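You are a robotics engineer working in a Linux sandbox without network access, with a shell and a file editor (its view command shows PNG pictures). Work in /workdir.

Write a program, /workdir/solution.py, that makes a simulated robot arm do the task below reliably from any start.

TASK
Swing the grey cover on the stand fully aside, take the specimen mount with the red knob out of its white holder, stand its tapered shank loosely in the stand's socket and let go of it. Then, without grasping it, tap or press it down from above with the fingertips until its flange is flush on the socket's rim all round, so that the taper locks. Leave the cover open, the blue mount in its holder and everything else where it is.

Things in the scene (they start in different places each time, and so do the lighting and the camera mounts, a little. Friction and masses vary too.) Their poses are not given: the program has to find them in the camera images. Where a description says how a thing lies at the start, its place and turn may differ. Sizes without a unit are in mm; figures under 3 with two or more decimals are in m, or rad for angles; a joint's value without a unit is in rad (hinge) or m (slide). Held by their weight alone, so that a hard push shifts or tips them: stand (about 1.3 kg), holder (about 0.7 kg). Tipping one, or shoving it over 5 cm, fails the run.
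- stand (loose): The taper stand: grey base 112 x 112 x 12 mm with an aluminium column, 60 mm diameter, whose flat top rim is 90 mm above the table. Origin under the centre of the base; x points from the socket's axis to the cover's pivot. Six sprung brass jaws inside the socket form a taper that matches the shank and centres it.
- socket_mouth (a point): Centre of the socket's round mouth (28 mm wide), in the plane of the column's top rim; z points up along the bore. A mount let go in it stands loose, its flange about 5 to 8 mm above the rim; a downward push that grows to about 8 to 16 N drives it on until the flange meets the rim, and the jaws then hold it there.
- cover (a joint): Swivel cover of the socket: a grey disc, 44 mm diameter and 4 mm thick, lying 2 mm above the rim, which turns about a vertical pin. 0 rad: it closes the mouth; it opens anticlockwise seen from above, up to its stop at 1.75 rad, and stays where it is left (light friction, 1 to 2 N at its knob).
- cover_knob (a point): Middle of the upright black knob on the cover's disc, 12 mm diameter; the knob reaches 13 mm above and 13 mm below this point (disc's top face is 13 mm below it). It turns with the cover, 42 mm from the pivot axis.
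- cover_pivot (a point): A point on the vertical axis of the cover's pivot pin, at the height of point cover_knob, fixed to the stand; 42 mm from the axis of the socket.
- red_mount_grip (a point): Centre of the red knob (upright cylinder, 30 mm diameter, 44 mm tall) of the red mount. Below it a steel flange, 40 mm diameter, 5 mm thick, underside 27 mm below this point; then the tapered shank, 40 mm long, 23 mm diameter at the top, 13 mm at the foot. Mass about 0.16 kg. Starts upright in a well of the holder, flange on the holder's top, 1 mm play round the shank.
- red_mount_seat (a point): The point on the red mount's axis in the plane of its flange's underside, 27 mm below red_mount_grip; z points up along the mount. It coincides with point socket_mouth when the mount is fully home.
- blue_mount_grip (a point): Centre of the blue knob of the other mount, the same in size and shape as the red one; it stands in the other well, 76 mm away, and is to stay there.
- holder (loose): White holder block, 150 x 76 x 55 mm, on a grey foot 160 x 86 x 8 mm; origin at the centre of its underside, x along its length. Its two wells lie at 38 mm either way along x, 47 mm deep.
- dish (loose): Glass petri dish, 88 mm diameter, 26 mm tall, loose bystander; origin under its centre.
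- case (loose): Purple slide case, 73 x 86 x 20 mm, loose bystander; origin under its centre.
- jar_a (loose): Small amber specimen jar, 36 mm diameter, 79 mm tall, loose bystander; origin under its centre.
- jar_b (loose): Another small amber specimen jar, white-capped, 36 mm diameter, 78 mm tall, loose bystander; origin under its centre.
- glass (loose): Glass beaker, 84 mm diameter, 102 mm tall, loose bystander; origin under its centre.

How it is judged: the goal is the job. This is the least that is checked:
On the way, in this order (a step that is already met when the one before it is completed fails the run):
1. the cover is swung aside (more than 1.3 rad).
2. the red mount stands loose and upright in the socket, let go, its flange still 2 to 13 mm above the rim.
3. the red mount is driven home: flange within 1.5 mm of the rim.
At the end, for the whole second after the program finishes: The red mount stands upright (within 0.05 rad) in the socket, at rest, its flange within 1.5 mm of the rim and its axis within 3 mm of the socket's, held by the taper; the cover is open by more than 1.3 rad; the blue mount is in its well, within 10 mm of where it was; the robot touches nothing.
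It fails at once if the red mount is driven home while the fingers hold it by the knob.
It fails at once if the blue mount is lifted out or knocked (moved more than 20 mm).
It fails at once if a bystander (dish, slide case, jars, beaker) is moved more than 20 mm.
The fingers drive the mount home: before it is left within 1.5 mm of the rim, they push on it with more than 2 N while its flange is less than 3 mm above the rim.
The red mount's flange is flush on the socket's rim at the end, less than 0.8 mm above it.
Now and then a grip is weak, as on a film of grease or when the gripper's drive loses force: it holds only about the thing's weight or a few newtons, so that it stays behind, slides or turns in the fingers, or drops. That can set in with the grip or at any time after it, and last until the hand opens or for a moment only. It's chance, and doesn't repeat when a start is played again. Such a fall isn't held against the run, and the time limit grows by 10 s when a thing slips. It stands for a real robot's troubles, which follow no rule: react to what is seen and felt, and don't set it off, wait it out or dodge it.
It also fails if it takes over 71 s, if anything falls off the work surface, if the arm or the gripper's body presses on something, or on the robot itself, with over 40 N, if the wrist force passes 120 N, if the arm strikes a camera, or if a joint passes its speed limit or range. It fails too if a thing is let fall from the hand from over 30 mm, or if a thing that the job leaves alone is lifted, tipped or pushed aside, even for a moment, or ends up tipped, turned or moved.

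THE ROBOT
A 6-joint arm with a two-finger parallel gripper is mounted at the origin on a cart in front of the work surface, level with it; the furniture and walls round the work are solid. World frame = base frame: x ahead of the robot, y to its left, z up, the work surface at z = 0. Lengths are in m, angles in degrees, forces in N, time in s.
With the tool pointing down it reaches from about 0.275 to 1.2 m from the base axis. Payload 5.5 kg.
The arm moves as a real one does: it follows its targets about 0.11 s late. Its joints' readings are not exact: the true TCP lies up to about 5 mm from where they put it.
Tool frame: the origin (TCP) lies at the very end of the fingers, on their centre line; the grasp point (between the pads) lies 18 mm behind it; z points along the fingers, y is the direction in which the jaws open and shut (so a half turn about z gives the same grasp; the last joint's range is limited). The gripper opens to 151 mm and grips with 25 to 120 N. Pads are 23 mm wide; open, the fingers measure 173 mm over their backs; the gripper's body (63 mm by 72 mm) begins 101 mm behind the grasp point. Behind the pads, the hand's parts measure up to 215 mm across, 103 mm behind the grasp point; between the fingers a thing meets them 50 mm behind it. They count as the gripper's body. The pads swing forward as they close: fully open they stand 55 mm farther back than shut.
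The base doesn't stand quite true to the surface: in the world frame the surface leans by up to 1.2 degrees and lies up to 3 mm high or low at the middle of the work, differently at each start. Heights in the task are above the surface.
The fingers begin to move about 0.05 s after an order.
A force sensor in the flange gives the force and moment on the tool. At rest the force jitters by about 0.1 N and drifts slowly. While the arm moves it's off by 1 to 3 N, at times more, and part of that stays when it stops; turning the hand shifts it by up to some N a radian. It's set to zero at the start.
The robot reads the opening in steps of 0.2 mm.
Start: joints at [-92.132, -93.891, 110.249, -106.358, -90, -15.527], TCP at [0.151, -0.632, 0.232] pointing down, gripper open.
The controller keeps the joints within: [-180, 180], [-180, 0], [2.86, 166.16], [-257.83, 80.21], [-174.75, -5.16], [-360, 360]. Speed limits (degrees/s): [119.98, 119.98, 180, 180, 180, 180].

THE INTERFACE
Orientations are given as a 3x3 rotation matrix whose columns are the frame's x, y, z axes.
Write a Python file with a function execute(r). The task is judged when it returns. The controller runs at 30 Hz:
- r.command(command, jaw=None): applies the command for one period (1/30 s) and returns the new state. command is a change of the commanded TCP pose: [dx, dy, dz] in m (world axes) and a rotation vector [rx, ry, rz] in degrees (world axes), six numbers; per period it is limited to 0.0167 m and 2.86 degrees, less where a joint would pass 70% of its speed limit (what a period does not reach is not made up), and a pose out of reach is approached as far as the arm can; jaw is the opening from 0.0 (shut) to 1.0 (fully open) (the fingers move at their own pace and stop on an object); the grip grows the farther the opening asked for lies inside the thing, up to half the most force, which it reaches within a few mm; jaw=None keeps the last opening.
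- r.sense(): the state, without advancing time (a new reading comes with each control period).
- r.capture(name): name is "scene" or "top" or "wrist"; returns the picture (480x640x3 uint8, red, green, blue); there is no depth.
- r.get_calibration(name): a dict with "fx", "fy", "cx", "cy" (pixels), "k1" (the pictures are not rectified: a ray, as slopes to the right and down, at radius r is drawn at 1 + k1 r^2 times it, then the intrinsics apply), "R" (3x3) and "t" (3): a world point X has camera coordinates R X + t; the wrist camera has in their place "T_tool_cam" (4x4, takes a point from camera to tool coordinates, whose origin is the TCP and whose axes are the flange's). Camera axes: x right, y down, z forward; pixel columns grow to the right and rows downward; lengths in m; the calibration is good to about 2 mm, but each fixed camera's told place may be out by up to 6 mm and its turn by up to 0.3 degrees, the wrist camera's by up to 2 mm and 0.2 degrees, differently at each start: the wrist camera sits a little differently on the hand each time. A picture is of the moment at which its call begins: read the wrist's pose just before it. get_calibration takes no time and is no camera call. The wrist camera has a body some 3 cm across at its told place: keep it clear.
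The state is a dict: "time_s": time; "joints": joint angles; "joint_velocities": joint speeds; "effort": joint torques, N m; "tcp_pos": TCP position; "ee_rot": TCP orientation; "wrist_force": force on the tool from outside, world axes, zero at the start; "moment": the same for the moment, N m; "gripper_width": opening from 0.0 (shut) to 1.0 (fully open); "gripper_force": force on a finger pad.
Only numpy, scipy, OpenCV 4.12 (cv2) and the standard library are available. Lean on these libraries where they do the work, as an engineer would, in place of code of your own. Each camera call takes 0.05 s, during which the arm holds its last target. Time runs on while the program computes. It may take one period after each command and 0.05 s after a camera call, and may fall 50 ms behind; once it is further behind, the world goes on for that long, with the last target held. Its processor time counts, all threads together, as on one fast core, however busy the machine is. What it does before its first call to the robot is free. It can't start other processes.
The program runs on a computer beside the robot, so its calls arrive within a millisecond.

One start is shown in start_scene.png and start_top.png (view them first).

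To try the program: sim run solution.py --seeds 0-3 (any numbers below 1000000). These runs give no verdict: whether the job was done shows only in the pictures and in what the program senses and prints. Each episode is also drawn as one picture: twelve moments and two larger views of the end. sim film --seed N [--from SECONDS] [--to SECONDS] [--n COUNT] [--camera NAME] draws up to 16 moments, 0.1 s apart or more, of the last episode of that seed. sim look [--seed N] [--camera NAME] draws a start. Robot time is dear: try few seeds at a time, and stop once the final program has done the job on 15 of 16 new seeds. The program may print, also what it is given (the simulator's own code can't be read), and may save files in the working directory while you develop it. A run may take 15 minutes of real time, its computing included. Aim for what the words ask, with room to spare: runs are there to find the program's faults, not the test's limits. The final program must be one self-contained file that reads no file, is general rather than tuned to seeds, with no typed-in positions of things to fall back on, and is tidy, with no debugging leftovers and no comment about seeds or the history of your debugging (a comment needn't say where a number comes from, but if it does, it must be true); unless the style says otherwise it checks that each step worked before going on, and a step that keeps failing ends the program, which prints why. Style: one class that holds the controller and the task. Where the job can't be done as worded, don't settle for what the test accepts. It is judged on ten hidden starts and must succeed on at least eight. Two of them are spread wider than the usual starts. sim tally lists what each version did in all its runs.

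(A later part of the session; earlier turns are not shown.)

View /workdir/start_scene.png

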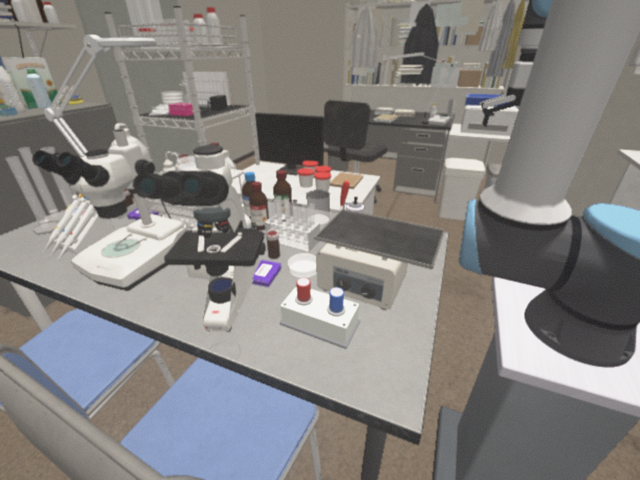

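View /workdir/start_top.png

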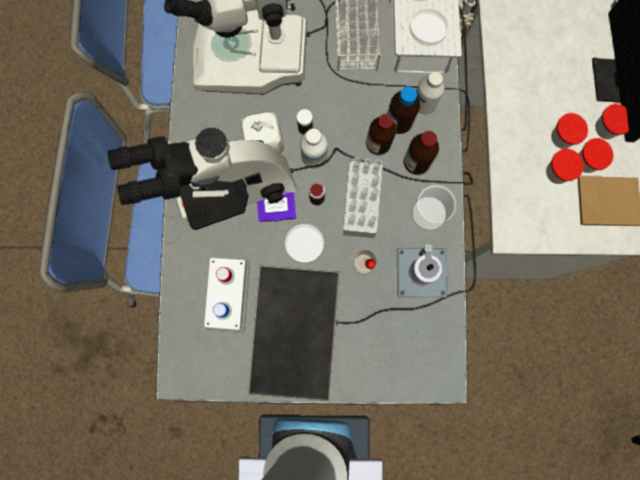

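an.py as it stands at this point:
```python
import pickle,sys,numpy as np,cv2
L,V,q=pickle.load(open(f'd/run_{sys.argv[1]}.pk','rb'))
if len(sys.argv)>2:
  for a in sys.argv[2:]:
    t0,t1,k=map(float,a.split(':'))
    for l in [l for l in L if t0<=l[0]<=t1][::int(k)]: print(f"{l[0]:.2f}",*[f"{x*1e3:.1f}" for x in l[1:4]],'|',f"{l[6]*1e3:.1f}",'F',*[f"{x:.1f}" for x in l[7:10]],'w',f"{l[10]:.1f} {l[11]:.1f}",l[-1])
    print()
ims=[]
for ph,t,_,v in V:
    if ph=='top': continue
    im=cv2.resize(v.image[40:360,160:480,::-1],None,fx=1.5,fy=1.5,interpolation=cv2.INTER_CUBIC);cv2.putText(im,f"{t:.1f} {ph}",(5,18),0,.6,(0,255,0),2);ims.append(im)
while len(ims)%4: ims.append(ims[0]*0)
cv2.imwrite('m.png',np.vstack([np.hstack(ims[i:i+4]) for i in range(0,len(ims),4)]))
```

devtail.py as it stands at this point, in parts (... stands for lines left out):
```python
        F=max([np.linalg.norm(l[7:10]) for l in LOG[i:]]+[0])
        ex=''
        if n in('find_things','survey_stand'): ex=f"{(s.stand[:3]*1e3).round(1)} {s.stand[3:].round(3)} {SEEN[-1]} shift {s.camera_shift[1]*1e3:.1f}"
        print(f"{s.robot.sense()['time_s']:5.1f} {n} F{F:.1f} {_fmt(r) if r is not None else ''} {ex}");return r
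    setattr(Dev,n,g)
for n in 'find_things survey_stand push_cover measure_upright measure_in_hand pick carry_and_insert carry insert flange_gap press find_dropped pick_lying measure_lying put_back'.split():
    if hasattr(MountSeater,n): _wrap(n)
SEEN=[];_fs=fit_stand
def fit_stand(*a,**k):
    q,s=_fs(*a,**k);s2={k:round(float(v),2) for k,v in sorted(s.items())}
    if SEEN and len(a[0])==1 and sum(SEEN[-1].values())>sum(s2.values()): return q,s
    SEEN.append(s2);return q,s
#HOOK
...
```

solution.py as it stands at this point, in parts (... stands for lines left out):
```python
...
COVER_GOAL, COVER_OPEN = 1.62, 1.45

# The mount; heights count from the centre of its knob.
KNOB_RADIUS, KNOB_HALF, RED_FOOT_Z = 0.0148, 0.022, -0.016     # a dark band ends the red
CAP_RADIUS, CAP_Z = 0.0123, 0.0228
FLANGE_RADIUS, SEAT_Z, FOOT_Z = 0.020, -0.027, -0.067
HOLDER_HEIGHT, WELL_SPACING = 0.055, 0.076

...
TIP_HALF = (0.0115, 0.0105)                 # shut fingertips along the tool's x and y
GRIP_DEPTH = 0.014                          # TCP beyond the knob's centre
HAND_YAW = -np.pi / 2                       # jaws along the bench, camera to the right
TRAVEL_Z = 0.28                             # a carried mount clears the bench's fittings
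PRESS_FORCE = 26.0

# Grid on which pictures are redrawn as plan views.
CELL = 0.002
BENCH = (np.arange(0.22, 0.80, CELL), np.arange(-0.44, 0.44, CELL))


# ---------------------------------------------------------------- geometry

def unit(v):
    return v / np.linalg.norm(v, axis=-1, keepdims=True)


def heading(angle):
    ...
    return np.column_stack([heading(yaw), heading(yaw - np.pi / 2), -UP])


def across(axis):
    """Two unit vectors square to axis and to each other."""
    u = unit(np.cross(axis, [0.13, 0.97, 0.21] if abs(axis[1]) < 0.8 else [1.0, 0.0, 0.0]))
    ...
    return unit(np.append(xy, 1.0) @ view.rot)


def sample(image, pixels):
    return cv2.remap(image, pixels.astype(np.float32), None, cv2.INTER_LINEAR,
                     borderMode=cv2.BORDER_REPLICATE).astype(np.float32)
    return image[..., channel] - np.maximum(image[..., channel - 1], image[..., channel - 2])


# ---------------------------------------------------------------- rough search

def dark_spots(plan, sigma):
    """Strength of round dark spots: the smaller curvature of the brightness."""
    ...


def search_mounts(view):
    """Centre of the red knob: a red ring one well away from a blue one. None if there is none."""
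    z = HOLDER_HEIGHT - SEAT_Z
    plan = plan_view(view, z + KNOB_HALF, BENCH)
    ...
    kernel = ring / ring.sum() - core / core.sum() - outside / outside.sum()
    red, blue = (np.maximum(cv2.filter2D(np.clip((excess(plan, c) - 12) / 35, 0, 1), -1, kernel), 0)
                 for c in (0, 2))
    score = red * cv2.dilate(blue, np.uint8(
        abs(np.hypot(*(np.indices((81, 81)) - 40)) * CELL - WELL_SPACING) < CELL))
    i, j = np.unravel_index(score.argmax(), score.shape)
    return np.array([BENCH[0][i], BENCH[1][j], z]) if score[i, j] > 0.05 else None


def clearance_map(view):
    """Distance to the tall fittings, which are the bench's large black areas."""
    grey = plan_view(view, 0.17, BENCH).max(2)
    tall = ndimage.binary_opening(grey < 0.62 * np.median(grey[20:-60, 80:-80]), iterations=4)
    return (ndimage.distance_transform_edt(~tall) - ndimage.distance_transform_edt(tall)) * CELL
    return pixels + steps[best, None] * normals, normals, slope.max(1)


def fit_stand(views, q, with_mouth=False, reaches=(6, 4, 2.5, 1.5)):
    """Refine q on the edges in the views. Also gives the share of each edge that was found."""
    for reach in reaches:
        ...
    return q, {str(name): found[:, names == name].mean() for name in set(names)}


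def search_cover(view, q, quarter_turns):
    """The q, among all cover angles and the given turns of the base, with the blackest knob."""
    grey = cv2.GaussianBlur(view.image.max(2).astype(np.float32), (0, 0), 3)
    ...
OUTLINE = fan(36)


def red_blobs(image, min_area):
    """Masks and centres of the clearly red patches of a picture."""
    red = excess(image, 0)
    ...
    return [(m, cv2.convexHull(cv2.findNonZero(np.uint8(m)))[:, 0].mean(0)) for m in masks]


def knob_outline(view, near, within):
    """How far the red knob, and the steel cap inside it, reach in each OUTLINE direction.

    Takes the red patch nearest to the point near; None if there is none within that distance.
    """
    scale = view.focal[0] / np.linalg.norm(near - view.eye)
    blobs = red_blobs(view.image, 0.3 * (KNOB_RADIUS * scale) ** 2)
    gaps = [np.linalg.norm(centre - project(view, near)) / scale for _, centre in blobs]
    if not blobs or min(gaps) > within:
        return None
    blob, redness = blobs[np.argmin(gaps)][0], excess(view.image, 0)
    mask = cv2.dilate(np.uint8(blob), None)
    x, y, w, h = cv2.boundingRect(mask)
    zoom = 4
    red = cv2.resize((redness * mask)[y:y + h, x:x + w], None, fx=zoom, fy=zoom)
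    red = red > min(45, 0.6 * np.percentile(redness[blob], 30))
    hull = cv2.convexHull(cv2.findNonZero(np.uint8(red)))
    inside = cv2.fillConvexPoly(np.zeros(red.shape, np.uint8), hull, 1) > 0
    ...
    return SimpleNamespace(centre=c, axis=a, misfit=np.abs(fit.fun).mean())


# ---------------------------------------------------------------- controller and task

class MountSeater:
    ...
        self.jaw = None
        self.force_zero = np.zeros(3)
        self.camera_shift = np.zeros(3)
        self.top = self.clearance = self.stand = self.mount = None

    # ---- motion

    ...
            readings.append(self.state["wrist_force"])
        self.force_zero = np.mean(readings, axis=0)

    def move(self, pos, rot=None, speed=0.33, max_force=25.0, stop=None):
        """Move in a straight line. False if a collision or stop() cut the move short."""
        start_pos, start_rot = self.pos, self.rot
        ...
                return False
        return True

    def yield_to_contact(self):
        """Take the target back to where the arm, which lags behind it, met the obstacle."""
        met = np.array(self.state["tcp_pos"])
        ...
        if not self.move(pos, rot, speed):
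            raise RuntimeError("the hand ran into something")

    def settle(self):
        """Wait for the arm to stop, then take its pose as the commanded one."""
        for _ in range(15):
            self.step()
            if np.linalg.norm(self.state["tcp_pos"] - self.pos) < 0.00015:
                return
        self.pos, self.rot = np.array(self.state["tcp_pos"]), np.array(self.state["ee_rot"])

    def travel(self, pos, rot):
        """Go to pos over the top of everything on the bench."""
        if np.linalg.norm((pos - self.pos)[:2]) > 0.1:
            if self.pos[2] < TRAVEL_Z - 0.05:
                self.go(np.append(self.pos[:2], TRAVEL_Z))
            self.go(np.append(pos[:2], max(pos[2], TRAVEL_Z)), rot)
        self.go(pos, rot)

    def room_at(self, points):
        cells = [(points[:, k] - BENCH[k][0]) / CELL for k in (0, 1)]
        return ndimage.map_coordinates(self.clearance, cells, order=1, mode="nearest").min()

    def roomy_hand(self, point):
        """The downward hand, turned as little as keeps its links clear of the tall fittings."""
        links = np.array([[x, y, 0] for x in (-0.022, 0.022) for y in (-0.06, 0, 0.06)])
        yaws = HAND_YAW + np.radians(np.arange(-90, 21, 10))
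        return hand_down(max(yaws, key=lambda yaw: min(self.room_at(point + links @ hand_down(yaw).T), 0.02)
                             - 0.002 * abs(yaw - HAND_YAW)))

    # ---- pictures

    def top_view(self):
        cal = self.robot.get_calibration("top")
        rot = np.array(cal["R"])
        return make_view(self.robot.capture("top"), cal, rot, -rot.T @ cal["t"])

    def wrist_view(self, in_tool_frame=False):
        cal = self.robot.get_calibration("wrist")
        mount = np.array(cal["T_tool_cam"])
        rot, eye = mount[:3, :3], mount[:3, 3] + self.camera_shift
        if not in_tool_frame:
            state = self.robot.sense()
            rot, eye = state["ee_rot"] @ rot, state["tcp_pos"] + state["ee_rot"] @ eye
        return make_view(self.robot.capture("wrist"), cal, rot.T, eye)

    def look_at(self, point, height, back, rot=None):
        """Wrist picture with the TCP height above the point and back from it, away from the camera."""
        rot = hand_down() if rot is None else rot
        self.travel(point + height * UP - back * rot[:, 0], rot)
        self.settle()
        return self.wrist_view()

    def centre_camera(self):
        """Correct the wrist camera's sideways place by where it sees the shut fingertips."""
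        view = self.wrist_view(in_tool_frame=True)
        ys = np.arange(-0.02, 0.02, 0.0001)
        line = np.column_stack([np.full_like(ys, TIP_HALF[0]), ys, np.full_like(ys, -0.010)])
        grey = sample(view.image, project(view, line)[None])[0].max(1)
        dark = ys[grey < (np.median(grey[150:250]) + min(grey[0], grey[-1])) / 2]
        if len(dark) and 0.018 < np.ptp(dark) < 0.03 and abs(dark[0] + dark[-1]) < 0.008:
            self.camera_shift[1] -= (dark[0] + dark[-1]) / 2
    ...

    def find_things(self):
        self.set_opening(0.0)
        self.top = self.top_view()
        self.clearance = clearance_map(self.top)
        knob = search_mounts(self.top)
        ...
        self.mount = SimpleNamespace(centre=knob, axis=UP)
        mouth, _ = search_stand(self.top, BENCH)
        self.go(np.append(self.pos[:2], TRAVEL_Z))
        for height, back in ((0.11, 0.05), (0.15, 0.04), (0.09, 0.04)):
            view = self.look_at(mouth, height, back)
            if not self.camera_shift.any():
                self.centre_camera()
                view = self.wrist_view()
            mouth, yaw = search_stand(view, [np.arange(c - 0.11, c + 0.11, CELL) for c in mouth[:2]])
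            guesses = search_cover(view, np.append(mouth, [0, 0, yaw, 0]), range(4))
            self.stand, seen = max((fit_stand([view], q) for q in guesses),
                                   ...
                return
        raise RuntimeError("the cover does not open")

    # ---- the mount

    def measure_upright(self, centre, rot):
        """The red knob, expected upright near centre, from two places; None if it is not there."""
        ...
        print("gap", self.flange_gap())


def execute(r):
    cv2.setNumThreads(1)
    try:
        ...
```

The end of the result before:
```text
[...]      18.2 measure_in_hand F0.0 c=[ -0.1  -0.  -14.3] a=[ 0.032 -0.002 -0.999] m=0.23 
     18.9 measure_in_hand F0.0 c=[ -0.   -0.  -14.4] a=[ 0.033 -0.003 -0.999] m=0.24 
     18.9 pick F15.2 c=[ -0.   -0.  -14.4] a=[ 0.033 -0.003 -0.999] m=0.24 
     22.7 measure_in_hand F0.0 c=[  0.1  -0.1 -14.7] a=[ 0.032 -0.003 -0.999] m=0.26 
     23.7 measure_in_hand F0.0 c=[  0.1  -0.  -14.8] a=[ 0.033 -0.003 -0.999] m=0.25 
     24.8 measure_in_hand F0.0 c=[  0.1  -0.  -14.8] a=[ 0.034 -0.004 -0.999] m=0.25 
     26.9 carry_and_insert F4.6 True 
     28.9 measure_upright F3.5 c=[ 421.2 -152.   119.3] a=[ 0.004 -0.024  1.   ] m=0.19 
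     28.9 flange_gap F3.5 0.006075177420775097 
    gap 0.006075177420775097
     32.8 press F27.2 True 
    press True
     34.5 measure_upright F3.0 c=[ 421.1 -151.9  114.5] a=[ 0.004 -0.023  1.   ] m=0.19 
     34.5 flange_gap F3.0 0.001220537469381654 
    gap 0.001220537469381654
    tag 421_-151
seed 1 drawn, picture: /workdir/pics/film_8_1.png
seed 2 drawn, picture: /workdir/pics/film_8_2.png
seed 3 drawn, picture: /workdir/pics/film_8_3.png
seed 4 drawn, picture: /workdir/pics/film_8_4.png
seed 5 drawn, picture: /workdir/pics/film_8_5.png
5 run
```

```bash
cd /workdir; python3 an.py 457_-227 27:27.9:2 31.3:34:3; python3 an.py 501_186 32.9:34.8:3;  python3 - <<'E'
import pickle
from solution import *
L,V,q=pickle.load(open('d/run_501_186.pk','rb'));V=[v[3] for v in V if v[0]!='top']
out=[]
for i,(y,x) in ((5,(90,270)),(6,(170,270)),(8,(200,270))):
    im=V[i].image;m=max(red_blobs(im,50),key=lambda b:-abs(b[1][0]-320))[0]
    out.append(np.vstack([im[y:y+110,x:x+100,::-1],np.dstack([m*255]*3)[y:y+110,x:x+100].astype(np.uint8)]))
cv2.imwrite('m.png',cv2.resize(np.hstack(out),None,fx=5,fy=5,interpolation=cv2.INTER_NEAREST))
print(V[6].image[185:210,320])
E
```

View /workdir/m.png

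```text
27.02 457.6 -226.4 117.5 | 116.4 F 0.5 2.7 0.9 w 27.7 60.3 carry_and_insert
27.08 457.6 -226.4 116.8 | 117.2 F 0.6 2.6 1.0 w 27.7 60.3 carry_and_insert
27.15 457.5 -226.2 116.6 | 117.2 F 0.8 2.0 -0.4 w 27.7 60.2 carry_and_insert
27.22 457.5 -226.1 116.9 | 117.2 F 0.7 1.8 -0.2 w 27.7 60.2 carry_and_insert
27.28 457.6 -226.1 117.0 | 117.2 F 0.4 1.8 -0.3 w 27.7 60.2 carry_and_insert
27.35 457.6 -226.1 117.1 | 117.2 F 0.5 1.8 -0.1 w 27.7 60.2 carry_and_insert
27.42 457.6 -226.1 117.1 | 117.2 F 0.5 1.6 -0.4 w 28.5 36.8 carry_and_insert
27.48 457.5 -226.2 117.1 | 117.2 F -0.3 -0.1 1.1 w 30.3 0.0 carry_and_insert
27.55 457.6 -226.4 117.3 | 117.2 F -0.2 -0.3 1.6 w 32.3 0.0 carry_and_insert
27.62 457.7 -226.5 117.3 | 117.2 F -0.1 -0.1 1.6 w 38.9 0.0 carry_and_insert
27.68 457.7 -226.5 117.3 | 117.2 F -0.4 -0.2 1.6 w 45.8 0.0 carry_and_insert
27.75 457.7 -226.5 117.3 | 117.2 F -0.2 -0.1 1.5 w 46.0 0.0 carry_and_insert
27.82 457.7 -226.5 117.3 | 117.5 F -0.2 -0.2 1.5 w 46.0 0.0 carry_and_insert
27.88 457.6 -226.4 117.6 | 120.2 F -0.1 -0.1 0.8 w 46.0 0.0 carry_and_insert

31.32 457.8 -226.5 152.9 | 152.6 F -0.4 -0.2 1.3 w 0.0 0.0 press
31.42 457.8 -226.6 152.5 | 152.6 F -0.1 -0.4 1.7 w 0.0 0.0 press
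31.52 457.9 -226.6 152.5 | 152.6 F -0.2 -0.5 1.9 w 0.0 0.0 press
31.62 457.9 -226.7 152.4 | 151.9 F -0.1 0.1 -0.1 w 0.0 0.0 press
31.72 457.9 -226.7 151.9 | 151.2 F -0.3 0.0 -0.2 w 0.0 0.0 press
31.82 457.9 -226.7 151.2 | 150.5 F -0.4 0.2 0.1 w -0.0 0.0 press
31.92 457.8 -226.7 150.5 | 149.8 F 0.0 0.4 -0.3 w 0.0 0.0 press
32.02 457.8 -226.7 149.8 | 149.1 F -0.1 0.4 -0.2 w 0.0 0.0 press
32.12 457.8 -226.6 149.1 | 148.4 F 0.0 0.2 -0.5 w -0.0 0.0 press
32.22 457.8 -226.6 148.4 | 147.7 F -0.4 0.0 -0.1 w 0.0 0.0 press
32.32 457.8 -226.6 147.7 | 147.0 F -0.3 0.0 -0.0 w 0.0 0.0 press
32.42 457.7 -226.6 147.0 | 146.3 F -0.2 0.5 -0.0 w 0.0 0.0 press
32.52 457.7 -226.6 146.3 | 145.6 F -0.5 0.3 2.6 w 0.0 1.3 press
32.62 457.8 -226.7 145.8 | 144.9 F -0.8 0.4 2.9 w 0.0 1.5 press
32.72 457.8 -226.8 145.1 | 144.2 F -0.7 0.5 3.9 w 0.0 1.8 press
32.82 457.8 -226.8 144.5 | 143.5 F -0.5 0.8 4.2 w 0.0 2.1 press
32.92 457.8 -226.8 143.8 | 142.8 F -0.4 0.5 5.1 w 0.0 2.4 press
33.02 457.8 -226.8 143.2 | 142.1 F -0.9 0.5 5.7 w 0.0 2.7 press
33.12 457.7 -226.8 142.5 | 141.4 F -2.0 1.9 10.3 w 0.0 5.6 press
33.22 457.9 -227.0 142.4 | 140.9 F -5.0 5.6 21.9 w 0.0 10.8 press
33.32 457.9 -227.0 142.4 | 140.8 F -5.4 5.9 24.4 w 0.0 12.2 press
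33.42 457.8 -226.9 142.3 | 140.7 F -3.5 3.9 21.9 w 0.0 11.0 press
33.52 457.7 -226.8 142.3 | 140.5 F -1.9 2.5 21.0 w 0.0 10.6 press
33.62 457.7 -226.7 142.3 | 140.4 F -1.7 2.2 22.7 w 0.0 11.4 press
33.72 457.6 -226.7 142.3 | 140.2 F -1.5 2.2 24.0 w 0.0 12.1 press
33.82 457.6 -226.7 142.2 | 140.4 F -1.2 1.9 24.3 w 0.0 12.2 press
33.92 457.4 -226.5 142.4 | 143.3 F 1.5 -1.8 9.1 w -0.0 4.6 press

32.92 501.0 186.1 152.3 | 151.6 F -0.3 -0.5 0.1 w 0.0 0.0 press
33.02 500.9 186.1 151.6 | 150.9 F -0.2 -0.3 0.1 w 0.0 0.0 press
33.12 500.9 186.1 150.9 | 150.2 F -0.2 -0.3 0.2 w -0.0 0.0 press
33.22 500.9 186.1 150.2 | 149.5 F -0.2 -0.1 0.1 w 0.0 0.1 press
33.32 500.9 186.1 149.5 | 148.8 F 0.2 -0.3 1.3 w 0.0 0.4 press
33.42 501.0 186.0 148.9 | 148.1 F 0.1 -0.1 1.4 w 0.0 0.8 press
33.52 501.0 186.0 148.2 | 147.4 F -0.5 -0.1 2.4 w 0.0 1.1 press
33.62 501.0 186.0 147.6 | 146.7 F -0.6 -0.2 3.1 w 0.0 1.5 press
33.72 501.0 186.0 146.9 | 146.0 F -0.4 -0.6 4.2 w 0.0 1.8 press
33.82 501.1 186.0 146.3 | 145.3 F -0.8 -0.3 4.6 w 0.0 2.2 press
33.92 501.1 186.0 145.6 | 144.6 F -1.0 -0.1 5.3 w 0.0 2.5 press
34.02 501.1 186.0 145.0 | 143.9 F -0.9 -0.3 5.9 w 0.0 2.9 press
34.12 501.1 185.9 144.3 | 143.2 F -0.9 -0.1 6.6 w 0.0 3.2 press
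34.22 501.1 185.9 143.7 | 142.5 F -1.1 -0.4 7.6 w 0.0 3.6 press
34.32 501.2 185.9 143.3 | 141.9 F -5.3 0.0 18.5 w 0.0 9.1 press
34.42 501.3 186.0 143.2 | 141.7 F -8.2 -0.3 25.0 w 0.0 12.3 press
34.52 501.2 186.0 143.2 | 141.6 F -6.4 -0.1 23.6 w 0.0 11.7 press
34.62 501.0 185.9 143.2 | 141.5 F -3.7 0.5 21.8 w 0.0 10.7 press
34.72 500.9 185.9 143.2 | 141.3 F -2.9 0.3 22.0 w 0.0 10.9 press

[[247 249 249]
 [247 248 249]
 [247 248 249]
 [246 248 249]
 [247 249 249]
 [247 248 249]
 [249 251 252]
 [255 255 255]
 [171 175 177]
 [109 109 114]
 [170 172 184]
 [178 179 194]
 [179 181 193]
 [176 179 191]
 [178 180 193]
 [180 182 196]
 [190 193 209]
 [136 127 136]
 [ 85  89  92]
 [ 95  73  75]
 [105  66  66]
 [104  66  67]
 [103  65  67]
 [103  66  68]
 [105  68  70]]
```

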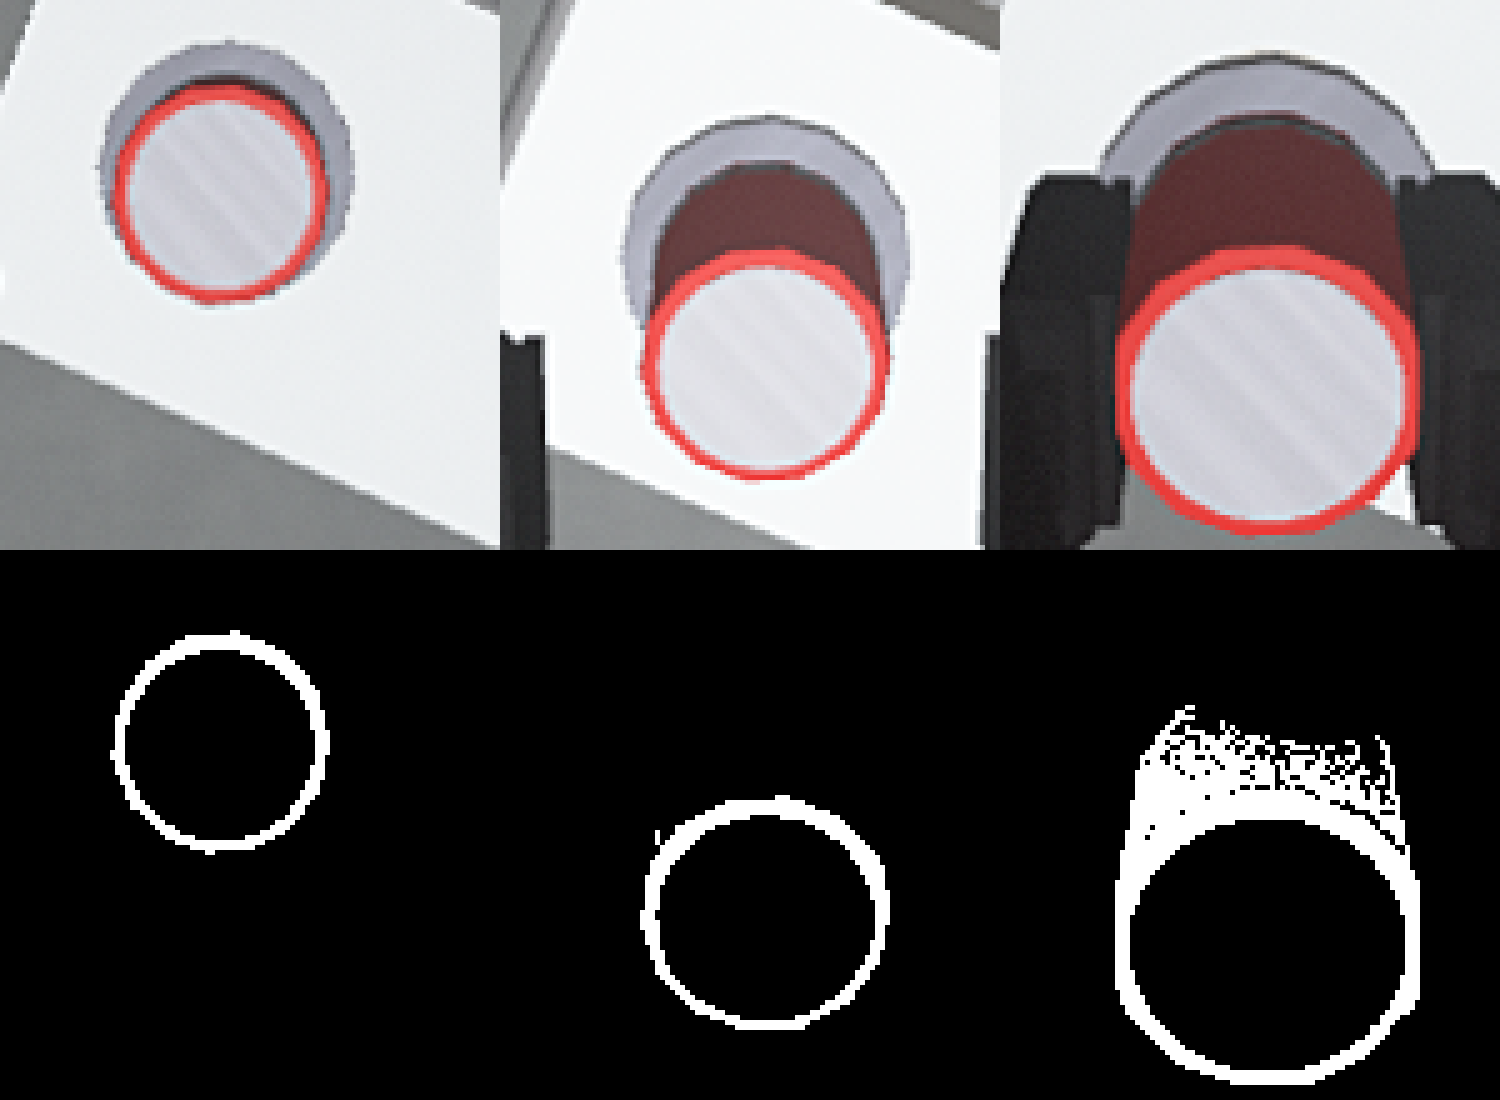

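```bash
cd /workdir; cat > p2.py <<'E'
s=open('solution.py').read()
def rep(a,b):
    global s
    assert s.count(a)==1,(s.count(a),a)
    s=s.replace(a,b)
def between(a,b,new):
    global s
    i=s.index(a);j=s.index(b,i);s=s[:i]+new+s[j:]
rep("0.0148, 0.022, -0.016 ","0.0148, 0.022, -0.0148")
rep("FLANGE_RADIUS, SEAT_Z, FOOT_Z = 0.020, -0.027, -0.067","SEAT_Z, FOOT_Z, SHANK_RADII = -0.027, -0.067, (0.0115, 0.0065)")
rep("""TRAVEL_Z = 0.28                             # a carried mount clears the bench's fittings
PRESS_FORCE = 26.0
""","""PRESS_FORCE = 26.0
# Points on the hand's outside, in the tool frame: links, body, wrist and camera.
HAND_POINTS = np.array(
    [[x * half_x, y * half_y, -z] for x in (-1, 1) for y in (-1, 0, 1) for half_x, half_y, z in
     ((0.022, 0.06, 0.05), (0.022, 0.06, 0.085), (0.032, 0.055, 0.12), (0.036, 0.04, 0.17),
      (0.036, 0.04, 0.22), (0.05, 0.05, 0.30))] + [[0.1, y, -0.22] for y in (-0.02, 0.02)])
WRIST_BACK, MIN_WRIST_REACH = 0.40, 0.29

# Room on the bench: the hand keeps above or beside the fittings and out of the microscopes' corner.
FITTINGS_Z, TRAVEL_Z = 0.17, 0.28
CORNER_X, CORNER_Y, CORNER_Z = 0.635, 0.05, 0.38
""")
rep("""def across(axis):""","""def lean_and_yaw(rot):
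    \"\"\"Split a tool orientation into a lean (rotation vector) and a yaw within half a turn of HAND_YAW.\"\"\"
    lean = Rotation.from_matrix(turn_onto(-UP, rot[:, 2]))
    x = lean.inv().apply(rot[:, 0])
    return np.append(lean.as_rotvec(), HAND_YAW + (np.arctan2(x[1], x[0]) - HAND_YAW + np.pi) % (2 * np.pi) - np.pi)


def across(axis):""")
rep("""def sample(image""","""def triangulate(lines):
    \"\"\"The point nearest to all (origin, direction) lines, and its greatest distance from one.\"\"\"
    flat = [np.eye(3) - np.outer(d, d) for _, d in lines]
    point = np.linalg.lstsq(np.vstack(flat), np.concatenate([m @ o for m, (o, _) in zip(flat, lines)]))[0]
    return point, max(np.linalg.norm(m @ (point - o)) for m, (o, _) in zip(flat, lines))


def on_level(view, pixel, z):
    line = sight_line(view, pixel)
    return view.eye + line * (z - view.eye[2]) / line[2]


def sample(image""")
rep("""# ---------------------------------------------------------------- rough search
""","""def redness(image):
    \"\"\"Excess of red that leaves out browns and yellows, yet keeps a red paled by glare.\"\"\"
    return excess(image, 0) - 0.7 * cv2.absdiff(image[..., 1], image[..., 2])


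def red_patches(image, min_area):
    \"\"\"Masks and middles of the picture's red patches.\"\"\"
    red = redness(image)
    count, labels, stats, _ = cv2.connectedComponentsWithStats(np.uint8((red > 14) & (red > 0.17 * image[..., 0])))
    return [(labels == k, stats[k, :2] + (stats[k, 2:4] - 1) / 2)
            for k in range(1, count) if stats[k, cv2.CC_STAT_AREA] >= min_area]


# ---------------------------------------------------------------- rough search
""")
rep('''"""Centre of the red knob: a red ring one well away from a blue one. None if there is none."""''','''"""Centres of the red and the blue knob: two rings one well apart. None if there are none."""''')
between("    score = red * cv2.dilate","def clearance_map","""    cells = np.stack(np.meshgrid(*BENCH, [z], indexing="ij"), -1)[:, :, 0]
    one_well_off = abs(np.hypot(*(np.indices((81, 81)) - 40)) * CELL - WELL_SPACING) < CELL
    score = red * cv2.dilate(blue, np.uint8(one_well_off))
    if score.max() < 0.05:
        return None
    red_knob = cells.reshape(-1, 3)[score.argmax()]
    blue *= np.linalg.norm(cells - red_knob, axis=2) < 1.2 * WELL_SPACING
    return red_knob, cells.reshape(-1, 3)[blue.argmax()]


""")
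rep("plan_view(view, 0.17, BENCH)","plan_view(view, FITTINGS_Z, BENCH)")
between("def fit_stand(","def search_cover",'''def fit_stand(views, q, with_mouth=False, free=range(7)):
    """Refine the free parts of q on the edges in the views. Also gives the share found of each edge."""
    basis = np.diag([0.001] * 3 + [0.02] * 4)[list(free)]
    for reach in (6, 4, 2.5, 1.5):
        points, tangents, names = stand_edges(q, with_mouth)
        edges = [nearest_edges(v, points, tangents, reach) for v in views]

        def misfit(change):
            p = q + change @ basis
            model = stand_edges(p, with_mouth)[0]
            gaps = [((project(v, model) - at) * normal).sum(1) for v, (at, normal, _) in zip(views, edges)]
            return np.concatenate(gaps + [p[3:5] / 0.02])

        fit = least_squares(misfit, np.zeros(len(basis)), loss="cauchy", f_scale=reach / 4, max_nfev=8)
        q = q + fit.x @ basis
    found = (abs(fit.fun[:-2]).reshape(len(views), -1) < 0.9) & (np.array([e[2] for e in edges]) > 4)
    return q, {str(name): found[:, names == name].mean() for name in set(names)}


''')
between("def red_blobs(","def knob_outline","")
rep("blobs = red_blobs(","blobs = red_patches(")
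rep("blob, redness = blobs[np.argmin(gaps)][0], excess(view.image, 0)","blob, strength = blobs[np.argmin(gaps)][0], redness(view.image)")
rep("(redness * mask)","(strength * mask)");rep("np.percentile(redness[blob], 30)","np.percentile(strength[blob], 30)")
rep("""# ---------------------------------------------------------------- controller""",'''def shank_evidence(views, knob):
    """Strength of the pictures' edges where a mount with this pose has the sides of its shank."""
    along = np.linspace(0.2, 0.9, 10)[:, None]
    spine = knob.centre + (SEAT_Z + along * (FOOT_Z - SEAT_Z)) * knob.axis
    radii = SHANK_RADII[0] + along * (SHANK_RADII[1] - SHANK_RADII[0])
    strengths = []
    for view in views:
        side = unit(np.cross(knob.axis, knob.centre - view.eye))
        points = np.vstack([spine + radii * side, spine - radii * side])
        strengths.append(nearest_edges(view, points, np.tile(knob.axis, (len(points), 1)), 2)[2])
    return np.minimum(strengths, 15).mean()


def fit_fallen_knob(views, outlines, centre):
    """The knob's pose when its axis may point anywhere; the shank tells its two ends apart."""
    axes = [UP] + [heading(a) for a in np.arange(8) * np.pi / 4]
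    fits = [fit_knob(views, outlines, centre, axis, 1.0) for axis in axes]
    good = min(fit.misfit for fit in fits) + 0.4
    return max((fit for fit in fits if fit.misfit < good), key=lambda fit: shank_evidence(views, fit))


# ---------------------------------------------------------------- controller''')
rep("""        self.top = self.clearance = self.stand = self.mount = None
""","""        self.first_top = None       # the top camera's view before anything was moved
        self.clearance = None       # see clearance_map
        self.posts = []             # smaller things to keep clear of: (place, radius, height)
        self.stand = None           # see stand_frame
        self.mount = None           # the red knob's centre and axis; None while it is lost or held
        self.held = None            # the same in the tool frame, while it is in the hand
""")
between("    def move(self","    def yield_to",'''    def move(self, pos, rot=None, speed=0.33, max_force=18.0, stop=None):
        """Move in a straight line. False if a contact or stop() cut the move short."""
        start, attitude = self.pos, lean_and_yaw(self.rot)
        turn = np.zeros(4) if rot is None else lean_and_yaw(rot) - attitude
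        length, angle = np.linalg.norm(pos - start), np.linalg.norm(turn[:3]) * 1.5 + abs(turn[3])
        seconds = max(1.5 * length / speed, 2.0 * np.sqrt(length), 1.15 * angle, 0.9 * np.sqrt(angle), 0.1)
        for u in ease(np.linspace(0, 1, int(seconds * RATE) + 2)[1:]):
            now = attitude + u * turn
            self.step(start + u * (pos - start), Rotation.from_rotvec(now[:3]).as_matrix() @ hand_down(now[3]))
            if np.linalg.norm(self.force()) > max_force:
                self.yield_to_contact()
                return False
            if stop is not None and stop():
                return False
        return True

''')
between("    def settle(self","    # ---- pictures",'''    def settle(self):
        """Wait for the arm to arrive, and make up for what the speed limits took off its way."""
        pos, rot = self.pos, self.rot
        for _ in range(14):
            self.step()
            if np.linalg.norm(self.state["tcp_pos"] - pos) < 0.00015:
                return
        if np.linalg.norm(self.force()) < 6 and np.linalg.norm(self.state["tcp_pos"] - pos) > 0.001:
            self.pos, self.rot = np.array(self.state["tcp_pos"]), np.array(self.state["ee_rot"])
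            self.go(pos, rot, speed=0.1)
            self.hold(0.25)

    def feed(self, axis, speed):
        """One period of sinking along axis while giving way to sideways forces."""
        sideways = self.force() - (self.force() @ axis) * axis
        self.step(self.pos + (0.0005 * sideways - speed * axis) / RATE)

    def rise(self):
        if self.pos[2] < TRAVEL_Z - 0.02:
            self.go(np.append(self.pos[:2], TRAVEL_Z))

    def travel(self, pos, rot):
        """Go to the pose; if it is far or needs a big turn, over the top of everything on the bench."""
        turn = lean_and_yaw(rot) - lean_and_yaw(self.rot)
        if np.linalg.norm((pos - self.pos)[:2]) > 0.1 or np.linalg.norm(turn) > 0.6:
            self.rise()
            self.go(np.append(pos[:2], max(pos[2], TRAVEL_Z)), rot)
        self.go(pos, rot)

    # ---- room for the hand

    def room(self, pos, rot):
        """Rough least distance between the hand, in this pose, and what stands round it."""
        points = pos + HAND_POINTS @ rot.T
        x, y, z = points.T
        beside = ndimage.map_coordinates(self.clearance, [(x - BENCH[0][0]) / CELL, (y - BENCH[1][0]) / CELL],
                                         order=1, cval=0.1)
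        gaps = [np.maximum(beside, z - FITTINGS_Z), np.max([CORNER_X - x, CORNER_Y - y, z - CORNER_Z], axis=0)]
        origin, axes = stand_frame(self.stand)
        stand = [(origin, RIM_RADIUS, RIM_HEIGHT), (origin + axes @ peg_place(self.stand[6]), 0.01, 0.122)]
        gaps += [np.maximum(np.linalg.norm((points - place)[:, :2], axis=1) - radius, z - height)
                 for place, radius, height in self.posts + stand]
        wrist = pos - WRIST_BACK * rot[:, 2]
        cal = self.robot.get_calibration("scene")
        to_camera = wrist + np.array(cal["R"]).T @ cal["t"]
        return min(np.min(gaps), np.hypot(*wrist[:2]) - MIN_WRIST_REACH + 0.02, np.hypot(*to_camera[:2]) - 0.2)

    def roomiest(self, poses, cost=lambda rot: 0.0):
        """The pose with enough room, or else the most, that turns the hand least from its usual way."""
        return max(poses, key=lambda pose: min(self.room(*pose), 0.02) - cost(pose[1])
                   - 0.002 * abs(lean_and_yaw(pose[1])[3] - HAND_YAW))

    def roomy_hand(self, pos):
        """Orientation for the downward hand at pos."""
        return self.roomiest([(pos, hand_down(HAND_YAW + a)) for a in np.radians(np.arange(-90, 31, 10))])[1]

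''')
between("        self.top = self.top_view()","        for height, back in ((0.11, 0.05), (0.15",'''        top = self.first_top = self.top_view()
        knobs = search_mounts(top)
        if knobs is None:
            raise RuntimeError("the red and blue mounts are not in the top camera's picture")
        red, blue = knobs
        self.mount = SimpleNamespace(centre=red, axis=UP)
        self.clearance = clearance_map(top)
        self.posts = [(blue, 0.02, blue[2] + KNOB_HALF)]
        self.posts += [(knob, 0.05, HOLDER_HEIGHT) for knob in knobs]
        self.posts += [(on_level(top, middle, 0.15), 0.025, 0.22) for _, middle in red_patches(top.image, 20)
                       if np.linalg.norm(middle - project(top, red)) > 12]
        mouth, _ = search_stand(top, BENCH)
''')
rep("""            if not self.camera_shift.any():
                self.centre_camera()
                view = self.wrist_view()
""","""            if not self.camera_shift.any():
                self.centre_camera()
                view = self.wrist_view()
""")
between("    # ---- the mount\n","def execute(",'''    # ---- finding and measuring the mount

    def measure_upright(self, centre):
        """Measure the red knob, expected upright near centre, from two places. False if it is not there."""
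        self.mount = None
        self.set_opening(JAW_AROUND_KNOB)
        rot = self.roomy_hand(centre - GRIP_DEPTH * UP)
        views, outlines = [], []
        for height, back in ((0.115, 0.05), (0.05, 0.0)):
            views.append(self.look_at(centre, height, back, rot))
            outlines.append(knob_outline(views[-1], centre, 0.035))
            if outlines[-1] is None:
                return False
            knob = fit_knob(views, outlines, centre, UP, 0.02)
            if knob.misfit > 1.3 or angle_between(knob.axis, UP) > 0.25:
                return False
            centre = np.append(knob.centre[:2], centre[2])
        self.mount = knob
        return True

    def measure_in_hand(self):
        """Bring the knob's pose in the hand up to date. False if the fingers no longer hold it."""
        if self.empty_handed():
            self.held = None
            return False
        view = self.wrist_view(in_tool_frame=True)
        outline = knob_outline(view, self.held.centre, 0.04)
        if outline is not None:
            knob = fit_knob([view], [outline], self.held.centre, self.held.axis, 0.5)
            if knob.misfit < 1.5:
                self.held = knob
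        return True

    def new_red_pixel(self):
        """Where the top camera sees red on the bench that is not one of the other red things."""
        top, before = self.top_view(), self.first_top
        known = [middle for _, middle in red_patches(before.image, 6)
                 if np.linalg.norm(middle - project(before, self.well)) > 12]
        patches = [(mask.sum(), middle) for mask, middle in red_patches(top.image, 12)
                   if all(np.linalg.norm(middle - other) > 7 for other in known)
                   and all(axis[0] < c < axis[-1] for axis, c in zip(BENCH, on_level(top, middle, 0.05)))]
        return max(patches, key=lambda patch: patch[0])[1] if patches else None

    def sight_dropped(self):
        """The dropped mount's pixel in the top camera once it lies still; None if it is hidden."""
        pixel = self.new_red_pixel()
        for _ in range(12):
            self.hold(0.3)
            last, pixel = pixel, self.new_red_pixel()
            if pixel is None or (last is not None and np.linalg.norm(pixel - last) < 1.2):
                break
        return pixel

    def find_dropped(self):
        """Find the mount wherever it has fallen and measure how it lies."""
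        print("The mount got away; looking for it.")
        self.set_opening(JAW_AROUND_KNOB)
        self.hold(0.3)
        self.rise()
        pixel = self.sight_dropped()
        if pixel is None:
            self.go(np.array([0.32, -0.42, TRAVEL_Z]), hand_down())     # the arm out of the top camera's way
            pixel = self.sight_dropped()
        if pixel is None:
            raise RuntimeError("the dropped mount is nowhere to be seen")
        top = self.first_top
        guess = on_level(top, pixel, 0.1)
        views = [self.look_at(guess, TRAVEL_Z - guess[2], back) for back in (0.03, 0.11)]
        lines = [[(v.eye, sight_line(v, middle)) for _, middle in red_patches(v.image, 60)] for v in views]
        crossings = [triangulate([(top.eye, sight_line(top, pixel)), a, b]) for a in lines[0] for b in lines[1]]
        centre, miss = min(crossings, key=lambda crossing: crossing[1], default=(None, np.inf))
        outlines = [knob_outline(v, centre, 0.03) for v in views] if miss < 0.025 else [None]
        if None in outlines:
            return
        knob = fit_fallen_knob(views, outlines, centre)
        if knob.axis[2] < -0.7:
            raise RuntimeError("the dropped mount stands on its head, with its knob out of reach")
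        if angle_between(knob.axis, UP) > 0.2 or not self.measure_upright(knob.centre):
            self.mount = knob
            knob.views, knob.outlines = views, outlines

    def flange_gap(self, centre, axis):
        """Height over the rim of the flange under this knob; infinite unless it is in the socket."""
        origin, axes = stand_frame(self.stand)
        seat = (centre + SEAT_Z * axis - origin) @ axes
        return seat[2] if np.hypot(*seat[:2]) < 0.006 and angle_between(axis, UP) < 0.2 else np.inf

    # ---- moving the mount

    def empty_handed(self):
        return self.opening() < 0.015

    def release(self):
        for width in np.linspace(self.opening(), self.opening() + 0.005, 6):
            self.set_opening(width)
            self.step()
        self.set_opening(JAW_AROUND_KNOB)
        self.hold(0.25)
        self.held = None

    def approach_fallen(self):
        """Bring the hand to a mount that is not upright and give the TCP's place for the grasp.

        The hand leans over the knob's end, so that it need lean the less to stand the mount up.
        """
        def grasp_place(rot):
            depth = (GRIP_DEPTH - TIP_HALF[0] * abs(rot[2, 0])) / -rot[2, 2]    # tips stay off the surface
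            return self.mount.centre + depth * rot[:, 2]

        knob = self.mount
        slant, bearing = angle_between(knob.axis, UP), np.arctan2(knob.axis[1], knob.axis[0])
        rots = [turn_onto(UP, np.cos(lean) * UP + np.sin(lean) * heading(bearing)) @ hand_down(bearing + side)
                for lean in np.linspace(0, min(slant, 0.85), 8) for side in (0, np.pi)]
        _, rot = self.roomiest([(grasp_place(rot), rot) for rot in rots],
                               cost=lambda rot: 0.02 * max(angle_between(-rot[:, 2], knob.axis), 0.6))
        self.travel(knob.centre - 0.05 * rot[:, 2], rot)
        self.settle()
        view = self.wrist_view()
        outline = knob_outline(view, knob.centre, 0.03)
        if outline is None:
            return None
        self.mount = fit_knob(knob.views + [view] * 2, knob.outlines + [outline] * 2, knob.centre, knob.axis, 0.3)
        return grasp_place(rot)

    def pick(self):
        """Grasp the knob and lift it a little. False if the mount did not come along."""
        upright = not hasattr(self.mount, "views")
        if upright:
            grasp = self.mount.centre - GRIP_DEPTH * UP if self.measure_upright(self.mount.centre) else None
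        else:
            grasp = self.approach_fallen()
        knob, self.mount = self.mount, None
        if grasp is None:
            return False
        self.zero_force()
        back = -self.rot[:, 2]
        self.go(grasp + 0.048 * back)
        self.move(grasp, speed=0.08 if upright else 0.04, max_force=6)
        if np.linalg.norm(self.pos - grasp) < 0.008:
            self.settle()
            grasp = self.pos
            for width in np.linspace(JAW_AROUND_KNOB, 0.02, 14):
                self.set_opening(width)
                self.step()
            self.set_opening(0.0)
            self.hold(0.2)
            self.held = SimpleNamespace(centre=(knob.centre - grasp) @ self.rot, axis=knob.axis @ self.rot)
            if self.measure_in_hand() and self.lift_follows(knob.axis if knob.axis[2] > 0.7 else UP):
                return True
            print("The mount did not come with the hand; letting go to grip it again.")
            self.move(grasp, speed=0.05, max_force=max(6.0, np.linalg.norm(self.force()) + 3))
            self.release()
        self.go(self.pos + 0.055 * back, speed=0.12)
        if upright:
            self.mount = knob
        return False

    def lift_follows(self, way):
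        """Lift the hand a little and see whether the knob stays where it was between the fingers."""
        gripped = self.held
        if not self.move(self.pos + 0.025 * way, speed=0.08, max_force=40, stop=lambda: self.force() @ way < -10):
            return False
        self.settle()
        return self.measure_in_hand() and np.linalg.norm(self.held.centre - gripped.centre) < 0.004

    def over_socket(self, gap, rot):
        """Hand pose, near rot, that has the held mount upright with its flange gap above the rim."""
        origin, axes = stand_frame(self.stand)
        rot = turn_onto(rot @ self.held.axis, axes[:, 2]) @ rot
        return origin + (gap - SEAT_Z) * axes[:, 2] - rot @ self.held.centre, rot

    def hand_for_socket(self):
        turns = np.radians(np.arange(-170, 171, 10))
        return self.roomiest([self.over_socket(0.006, hand_down(HAND_YAW + a)) for a in turns])[1]

    def carry(self):
        """Carry the mount to above the socket. False if it was dropped."""
        pos, rot = self.over_socket(0.075, self.hand_for_socket())
        for goal in ((np.append(self.pos[:2], TRAVEL_Z), None), (np.append(pos[:2], TRAVEL_Z), rot), (pos, rot)):
            if not self.move(*goal, stop=self.empty_handed):
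                if self.empty_handed():
                    return False
                raise RuntimeError("the carried mount ran into something")
        return True

    def aim_at_socket(self):
        """Correct the stand's place by what the camera sees of it past the held mount."""
        q, seen = fit_stand([self.wrist_view()], self.stand, with_mouth=True, free=(0, 1, 5))
        if min(seen["rim"], seen["screw"]) > 0.25:
            self.stand = q

    def lower_until_borne(self, depth):
        """Sink the mount by at most depth, until the socket takes its weight."""
        axis, speed, borne = stand_frame(self.stand)[1][:, 2], 0.010, 0
        for _ in range(int(depth / speed * RATE)):
            self.feed(axis, speed)
            borne = borne + 1 if self.force() @ axis > 1.6 else 0
            if borne == 2:
                self.yield_to_contact()
                break

    def insert(self):
        """Stand the held mount in the socket, let go of it and measure how it stands."""
        for _ in range(3):
            self.settle()
            self.aim_at_socket()
            if not self.measure_in_hand():
                return
            rot = self.hand_for_socket()
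            self.go(*self.over_socket(0.05, rot))
            self.settle()
            self.zero_force()
            if not self.measure_in_hand():
                return
            if self.move(*self.over_socket(0.018, rot), speed=0.06, max_force=4):
                self.lower_until_borne(0.0125)
            self.hold(0.15)
            pos, rot = self.state["tcp_pos"], self.state["ee_rot"]
            if not self.measure_in_hand() or self.flange_gap(pos + rot @ self.held.centre, rot @ self.held.axis) < 0.014:
                self.release()
                self.go(self.pos - 0.05 * self.rot[:, 2], speed=0.12)
                self.measure_upright(self.stand[:3] + (0.006 - SEAT_Z) * UP)
                return
            print("The shank did not go in; trying again.")
            self.go(self.pos + 0.03 * UP, speed=0.08)
            self.go(*self.over_socket(0.075, self.rot))
        raise RuntimeError("the shank does not go into the socket")

    def stand_mount_loosely(self):
        for _ in range(6):
            if self.mount is None:
                self.find_dropped()
            elif self.pick() and self.carry():
                self.insert()
            if self.mount is not None and 0.0028 < self.flange_gap(self.mount.centre, self.mount.axis) < 0.014:
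                return
        raise RuntimeError("the mount could not be stood loosely in the socket")

    # ---- driving it home

    def press(self):
        """Press on the knob with the shut fingertips. True if it stood firm under the full force."""
        axis = stand_frame(self.stand)[1][:, 2]
        top = self.mount.centre + CAP_Z * self.mount.axis
        self.set_opening(0.0)
        self.go(top + 0.02 * axis)
        self.hold(0.2)
        self.go(top + 0.005 * axis, speed=0.06)
        self.settle()
        self.zero_force()
        heights = []                # of the TCP, while the push is near its full force
        while len(heights) < 10 and (top - self.pos) @ axis < 0.02:
            push = self.force() @ axis
            if push > PRESS_FORCE - 5:
                heights.append(self.state["tcp_pos"] @ axis)
            self.feed(axis, np.clip(0.0004 * (PRESS_FORCE - push), -0.004, 0.007))
        self.move(top + 0.02 * axis, speed=0.06, max_force=np.inf)
        return len(heights) == 10 and np.ptp(heights) < 0.0004

    def drive_home(self):
        for _ in range(3):
            firm = self.press()
            if not self.measure_upright(self.mount.centre):
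                raise RuntimeError("the mount is not upright in the socket after pressing")
            if firm and self.flange_gap(self.mount.centre, self.mount.axis) < 0.0025:
                return
        raise RuntimeError("the flange does not come down on the rim")

    def leave_cover_open(self):
        """Look at the cover once more, as a falling mount may have knocked it."""
        self.set_opening(0.0)
        for _ in range(3):
            view = self.look_at(self.stand[:3], 0.13, 0.06, self.rot if self.rot[2, 2] < -0.999 else None)
            self.stand = search_cover(view, self.stand, [0])[0]
            if self.stand[6] > COVER_OPEN - 0.05:
                return
            self.push_cover()
        raise RuntimeError("the cover does not stay open")

    def run(self):
        self.find_things()
        self.open_cover()
        self.stand_mount_loosely()
        self.drive_home()
        self.leave_cover_open()
        print("The mount is home and the cover is open.")


''')
rep("        self.mount = SimpleNamespace(centre=red, axis=UP)\n","        self.well, self.mount = red, SimpleNamespace(centre=red, axis=UP)\n")
rep("        self.stand = None           #","        self.well = None            # where the red knob stood at the start\n        self.stand = None           #")
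open('solution.py','w').write(s)
d=open('devtail.py').read()
d=d.replace("""        print(f"{s.robot.sense()""","""        if n in('measure_upright','find_dropped','approach_fallen'): ex=_fmt(s.mount)
        if n=='measure_in_hand': ex=_fmt(s.held)
        if n=='aim_at_socket': ex=f"{(s.stand[:3]*1e3).round(1)} {SEEN[-1]}"
        if n in('hand_for_socket','approach_fallen'): ex+=f" att {lean_and_yaw(r if n[0]=='h' else s.rot).round(2)}";r_=r;
        if n=='hand_for_socket': print('   socket hand',ex);return r
        print(f"{s.robot.sense()""")
d=d.replace("pick_lying measure_lying put_back","approach_fallen aim_at_socket hand_for_socket lower_until_borne leave_cover_open sight_dropped")
d=d.replace("if SEEN and len(a[0])==1 and","if SEEN and not k and len(a[0])==1 and")
open('devtail.py','w').write(d)
E
python3 p2.py; cat > hook_drop.py <<'E'
# development only: open the jaws at a set moment of the first carry
_step=Dev.step
def _s(s,pos=None,rot=None):
    if s.phase=='carry' and not hasattr(s,'t0'):
        s.t0=s.state['time_s']; s.when=WHEN(s)
    if hasattr(s,'t0') and not hasattr(s,'done'):
        dt=s.state['time_s']-s.t0-s.when
        if dt>0: s.jaw=.225
        if dt>.22: s.jaw=0.;s.done=1;print('DROP at',s.pos)
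    _step(s,pos,rot)
Dev.step=_s
E
mk(){ (cat solution.py devtail.py hook_drop.py; echo "WHEN=lambda s:$1") > devd.py; }; mk 1.7;  sim run devd.py --seeds 4
```

```text
seed 4: ran (71.74 s, 2.08 s of it while the program computed)
  peaks (forces smoothed over 0.04 s; joint_speed as a share of its limit): {'wrist_N': 25.42, 'joint_speed': 0.43}
  printed:
      7.2 find_things F2.9  [500.6 185.9  92.6] [-0.004  0.006 -0.191  0.316] {'cover': 0.85, 'pivot': 1.0, 'rim': 0.73, 'screw': 1.0} shift 0.2
     12.9 push_cover F3.3  
     14.5 survey_stand F2.6  [500.5 186.   91.6] [-0.005  0.009 -0.192  1.635] {'cover': 0.9, 'mouth': 1.0, 'pivot': 1.0, 'rim': 1.0, 'screw': 0.8} shift 0.2
     19.0 measure_upright F5.9 True c=[ 545.3 -241.4   86.2] a=[ 0.015 -0.001  1.   ] m=0.15
     21.1 measure_in_hand F0.0 True c=[ -0.4   0.2 -13.1] a=[ 0.008 -0.01  -1.   ] m=0.21
     21.9 measure_in_hand F0.0 True c=[ -0.4   0.2 -13.1] a=[ 0.008 -0.01  -1.   ] m=0.20
     21.9 pick F17.0 True 
       socket hand  att [-0.01 -0.    0.   -1.57]
    DROP at [ 0.522  -0.0114  0.28  ]
     24.0 carry F4.6 False 
    The mount got away; looking for it.
     24.7 sight_dropped F1.5 [310.5 302.5] 
     26.4 find_dropped F7.9  c=[524.9   0.7 185.3] a=[ 0.061  0.996 -0.065] m=0.67
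     26.4 flange_gap F0.0 inf 
     28.7 approach_fallen F5.6 [ 0.5247 -0.0057  0.1821] c=[525.    0.4 187.5] a=[ 0.06   0.987 -0.151] m=0.59 att [-0.85  0.05  0.   -1.63]
     31.6 measure_in_hand F0.0 True c=[-0.2 -0.  -7.2] a=[-0.761  0.001 -0.648] m=0.24
     32.6 measure_in_hand F0.0 False None
    The mount did not come with the hand; letting go to grip it again.
     34.0 pick F13.2 False 
    The mount got away; looking for it.
     35.1 sight_dropped F1.0 [310. 301.] 
     37.9 find_dropped F5.1  c=[527.6   0.3 185.8] a=[ 0.041  0.996 -0.075] m=0.65
     37.9 flange_gap F0.0 inf 
     40.2 approach_fallen F3.3 [ 0.5275 -0.0061  0.1821] c=[527.7  -0.  187.5] a=[ 0.044  0.986 -0.159] m=0.60 att [-0.85  0.04  0.   -1.61]
     43.2 measure_in_hand F0.0 True c=[-0.3  0.  -6.1] a=[-0.774  0.    -0.633] m=0.39
     44.2 measure_in_hand F0.0 True c=[-0.4  0.1 -6.1] a=[-0.766 -0.001 -0.643] m=0.38
     44.2 pick F5.3 True 
       socket hand  att [-0.3  -0.81  0.   -3.48]
     49.3 carry F7.6 True 
     49.8 aim_at_socket F0.0  [502.3 186.4  91.6] {'cover': 0.65, 'mouth': 1.0, 'pivot': 0.58, 'rim': 1.0, 'screw': 0.33}
     49.9 measure_in_hand F0.0 True c=[-0.5  0.  -7. ] a=[-0.761  0.005 -0.649] m=0.28
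       socket hand  att [-0.29 -0.81  0.   -3.48]
     50.8 measure_in_hand F0.0 True c=[-0.5  0.  -6.9] a=[-0.76   0.003 -0.65 ] m=0.27
     51.9 lower_until_borne F4.2  
     52.1 measure_in_hand F0.0 True c=[-0.5 -0.  -6.7] a=[-0.762 -0.    -0.647] m=0.31
     52.1 flange_gap F0.0 0.016374227463017883 
    The shank did not go in; trying again.
     53.6 aim_at_socket F0.0  [502.2 186.5  91.6] {'cover': 0.62, 'mouth': 1.0, 'pivot': 0.58, 'rim': 1.0, 'screw': 0.31}
     53.6 measure_in_hand F0.0 True c=[-0.5  0.  -6.8] a=[-0.758  0.004 -0.652] m=0.28
       socket hand  att [-0.15 -0.84  0.   -3.31]
     54.9 measure_in_hand F0.0 True c=[-0.5 -0.  -6.9] a=[-0.757 -0.002 -0.653] m=0.27
     56.9 lower_until_borne F3.7  
     57.1 measure_in_hand F0.0 True c=[-0.7  0.  -6.3] a=[-0.758 -0.001 -0.653] m=0.29
     57.1 flange_gap F0.0 0.0071399793225174245 
     64.0 measure_upright F8.5 True c=[500.7 186.1 125.7] a=[ 0.011 -0.002  1.   ] m=0.30
     64.0 insert F8.5  
     64.0 flange_gap F0.0 0.007034985843667912 
     67.8 press F26.3 True 
     69.5 measure_upright F2.8 True c=[500.6 186.1 119.2] a=[ 0.009 -0.002  1.   ] m=0.29
     69.5 flange_gap F0.0 0.0005466266906006077 
     70.3 leave_cover_open F2.5  
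    The mount is home and the cover is open.
    tag 502_186
seed 4 drawn, picture: /workdir/pics/film_9_4.png
1 run
```

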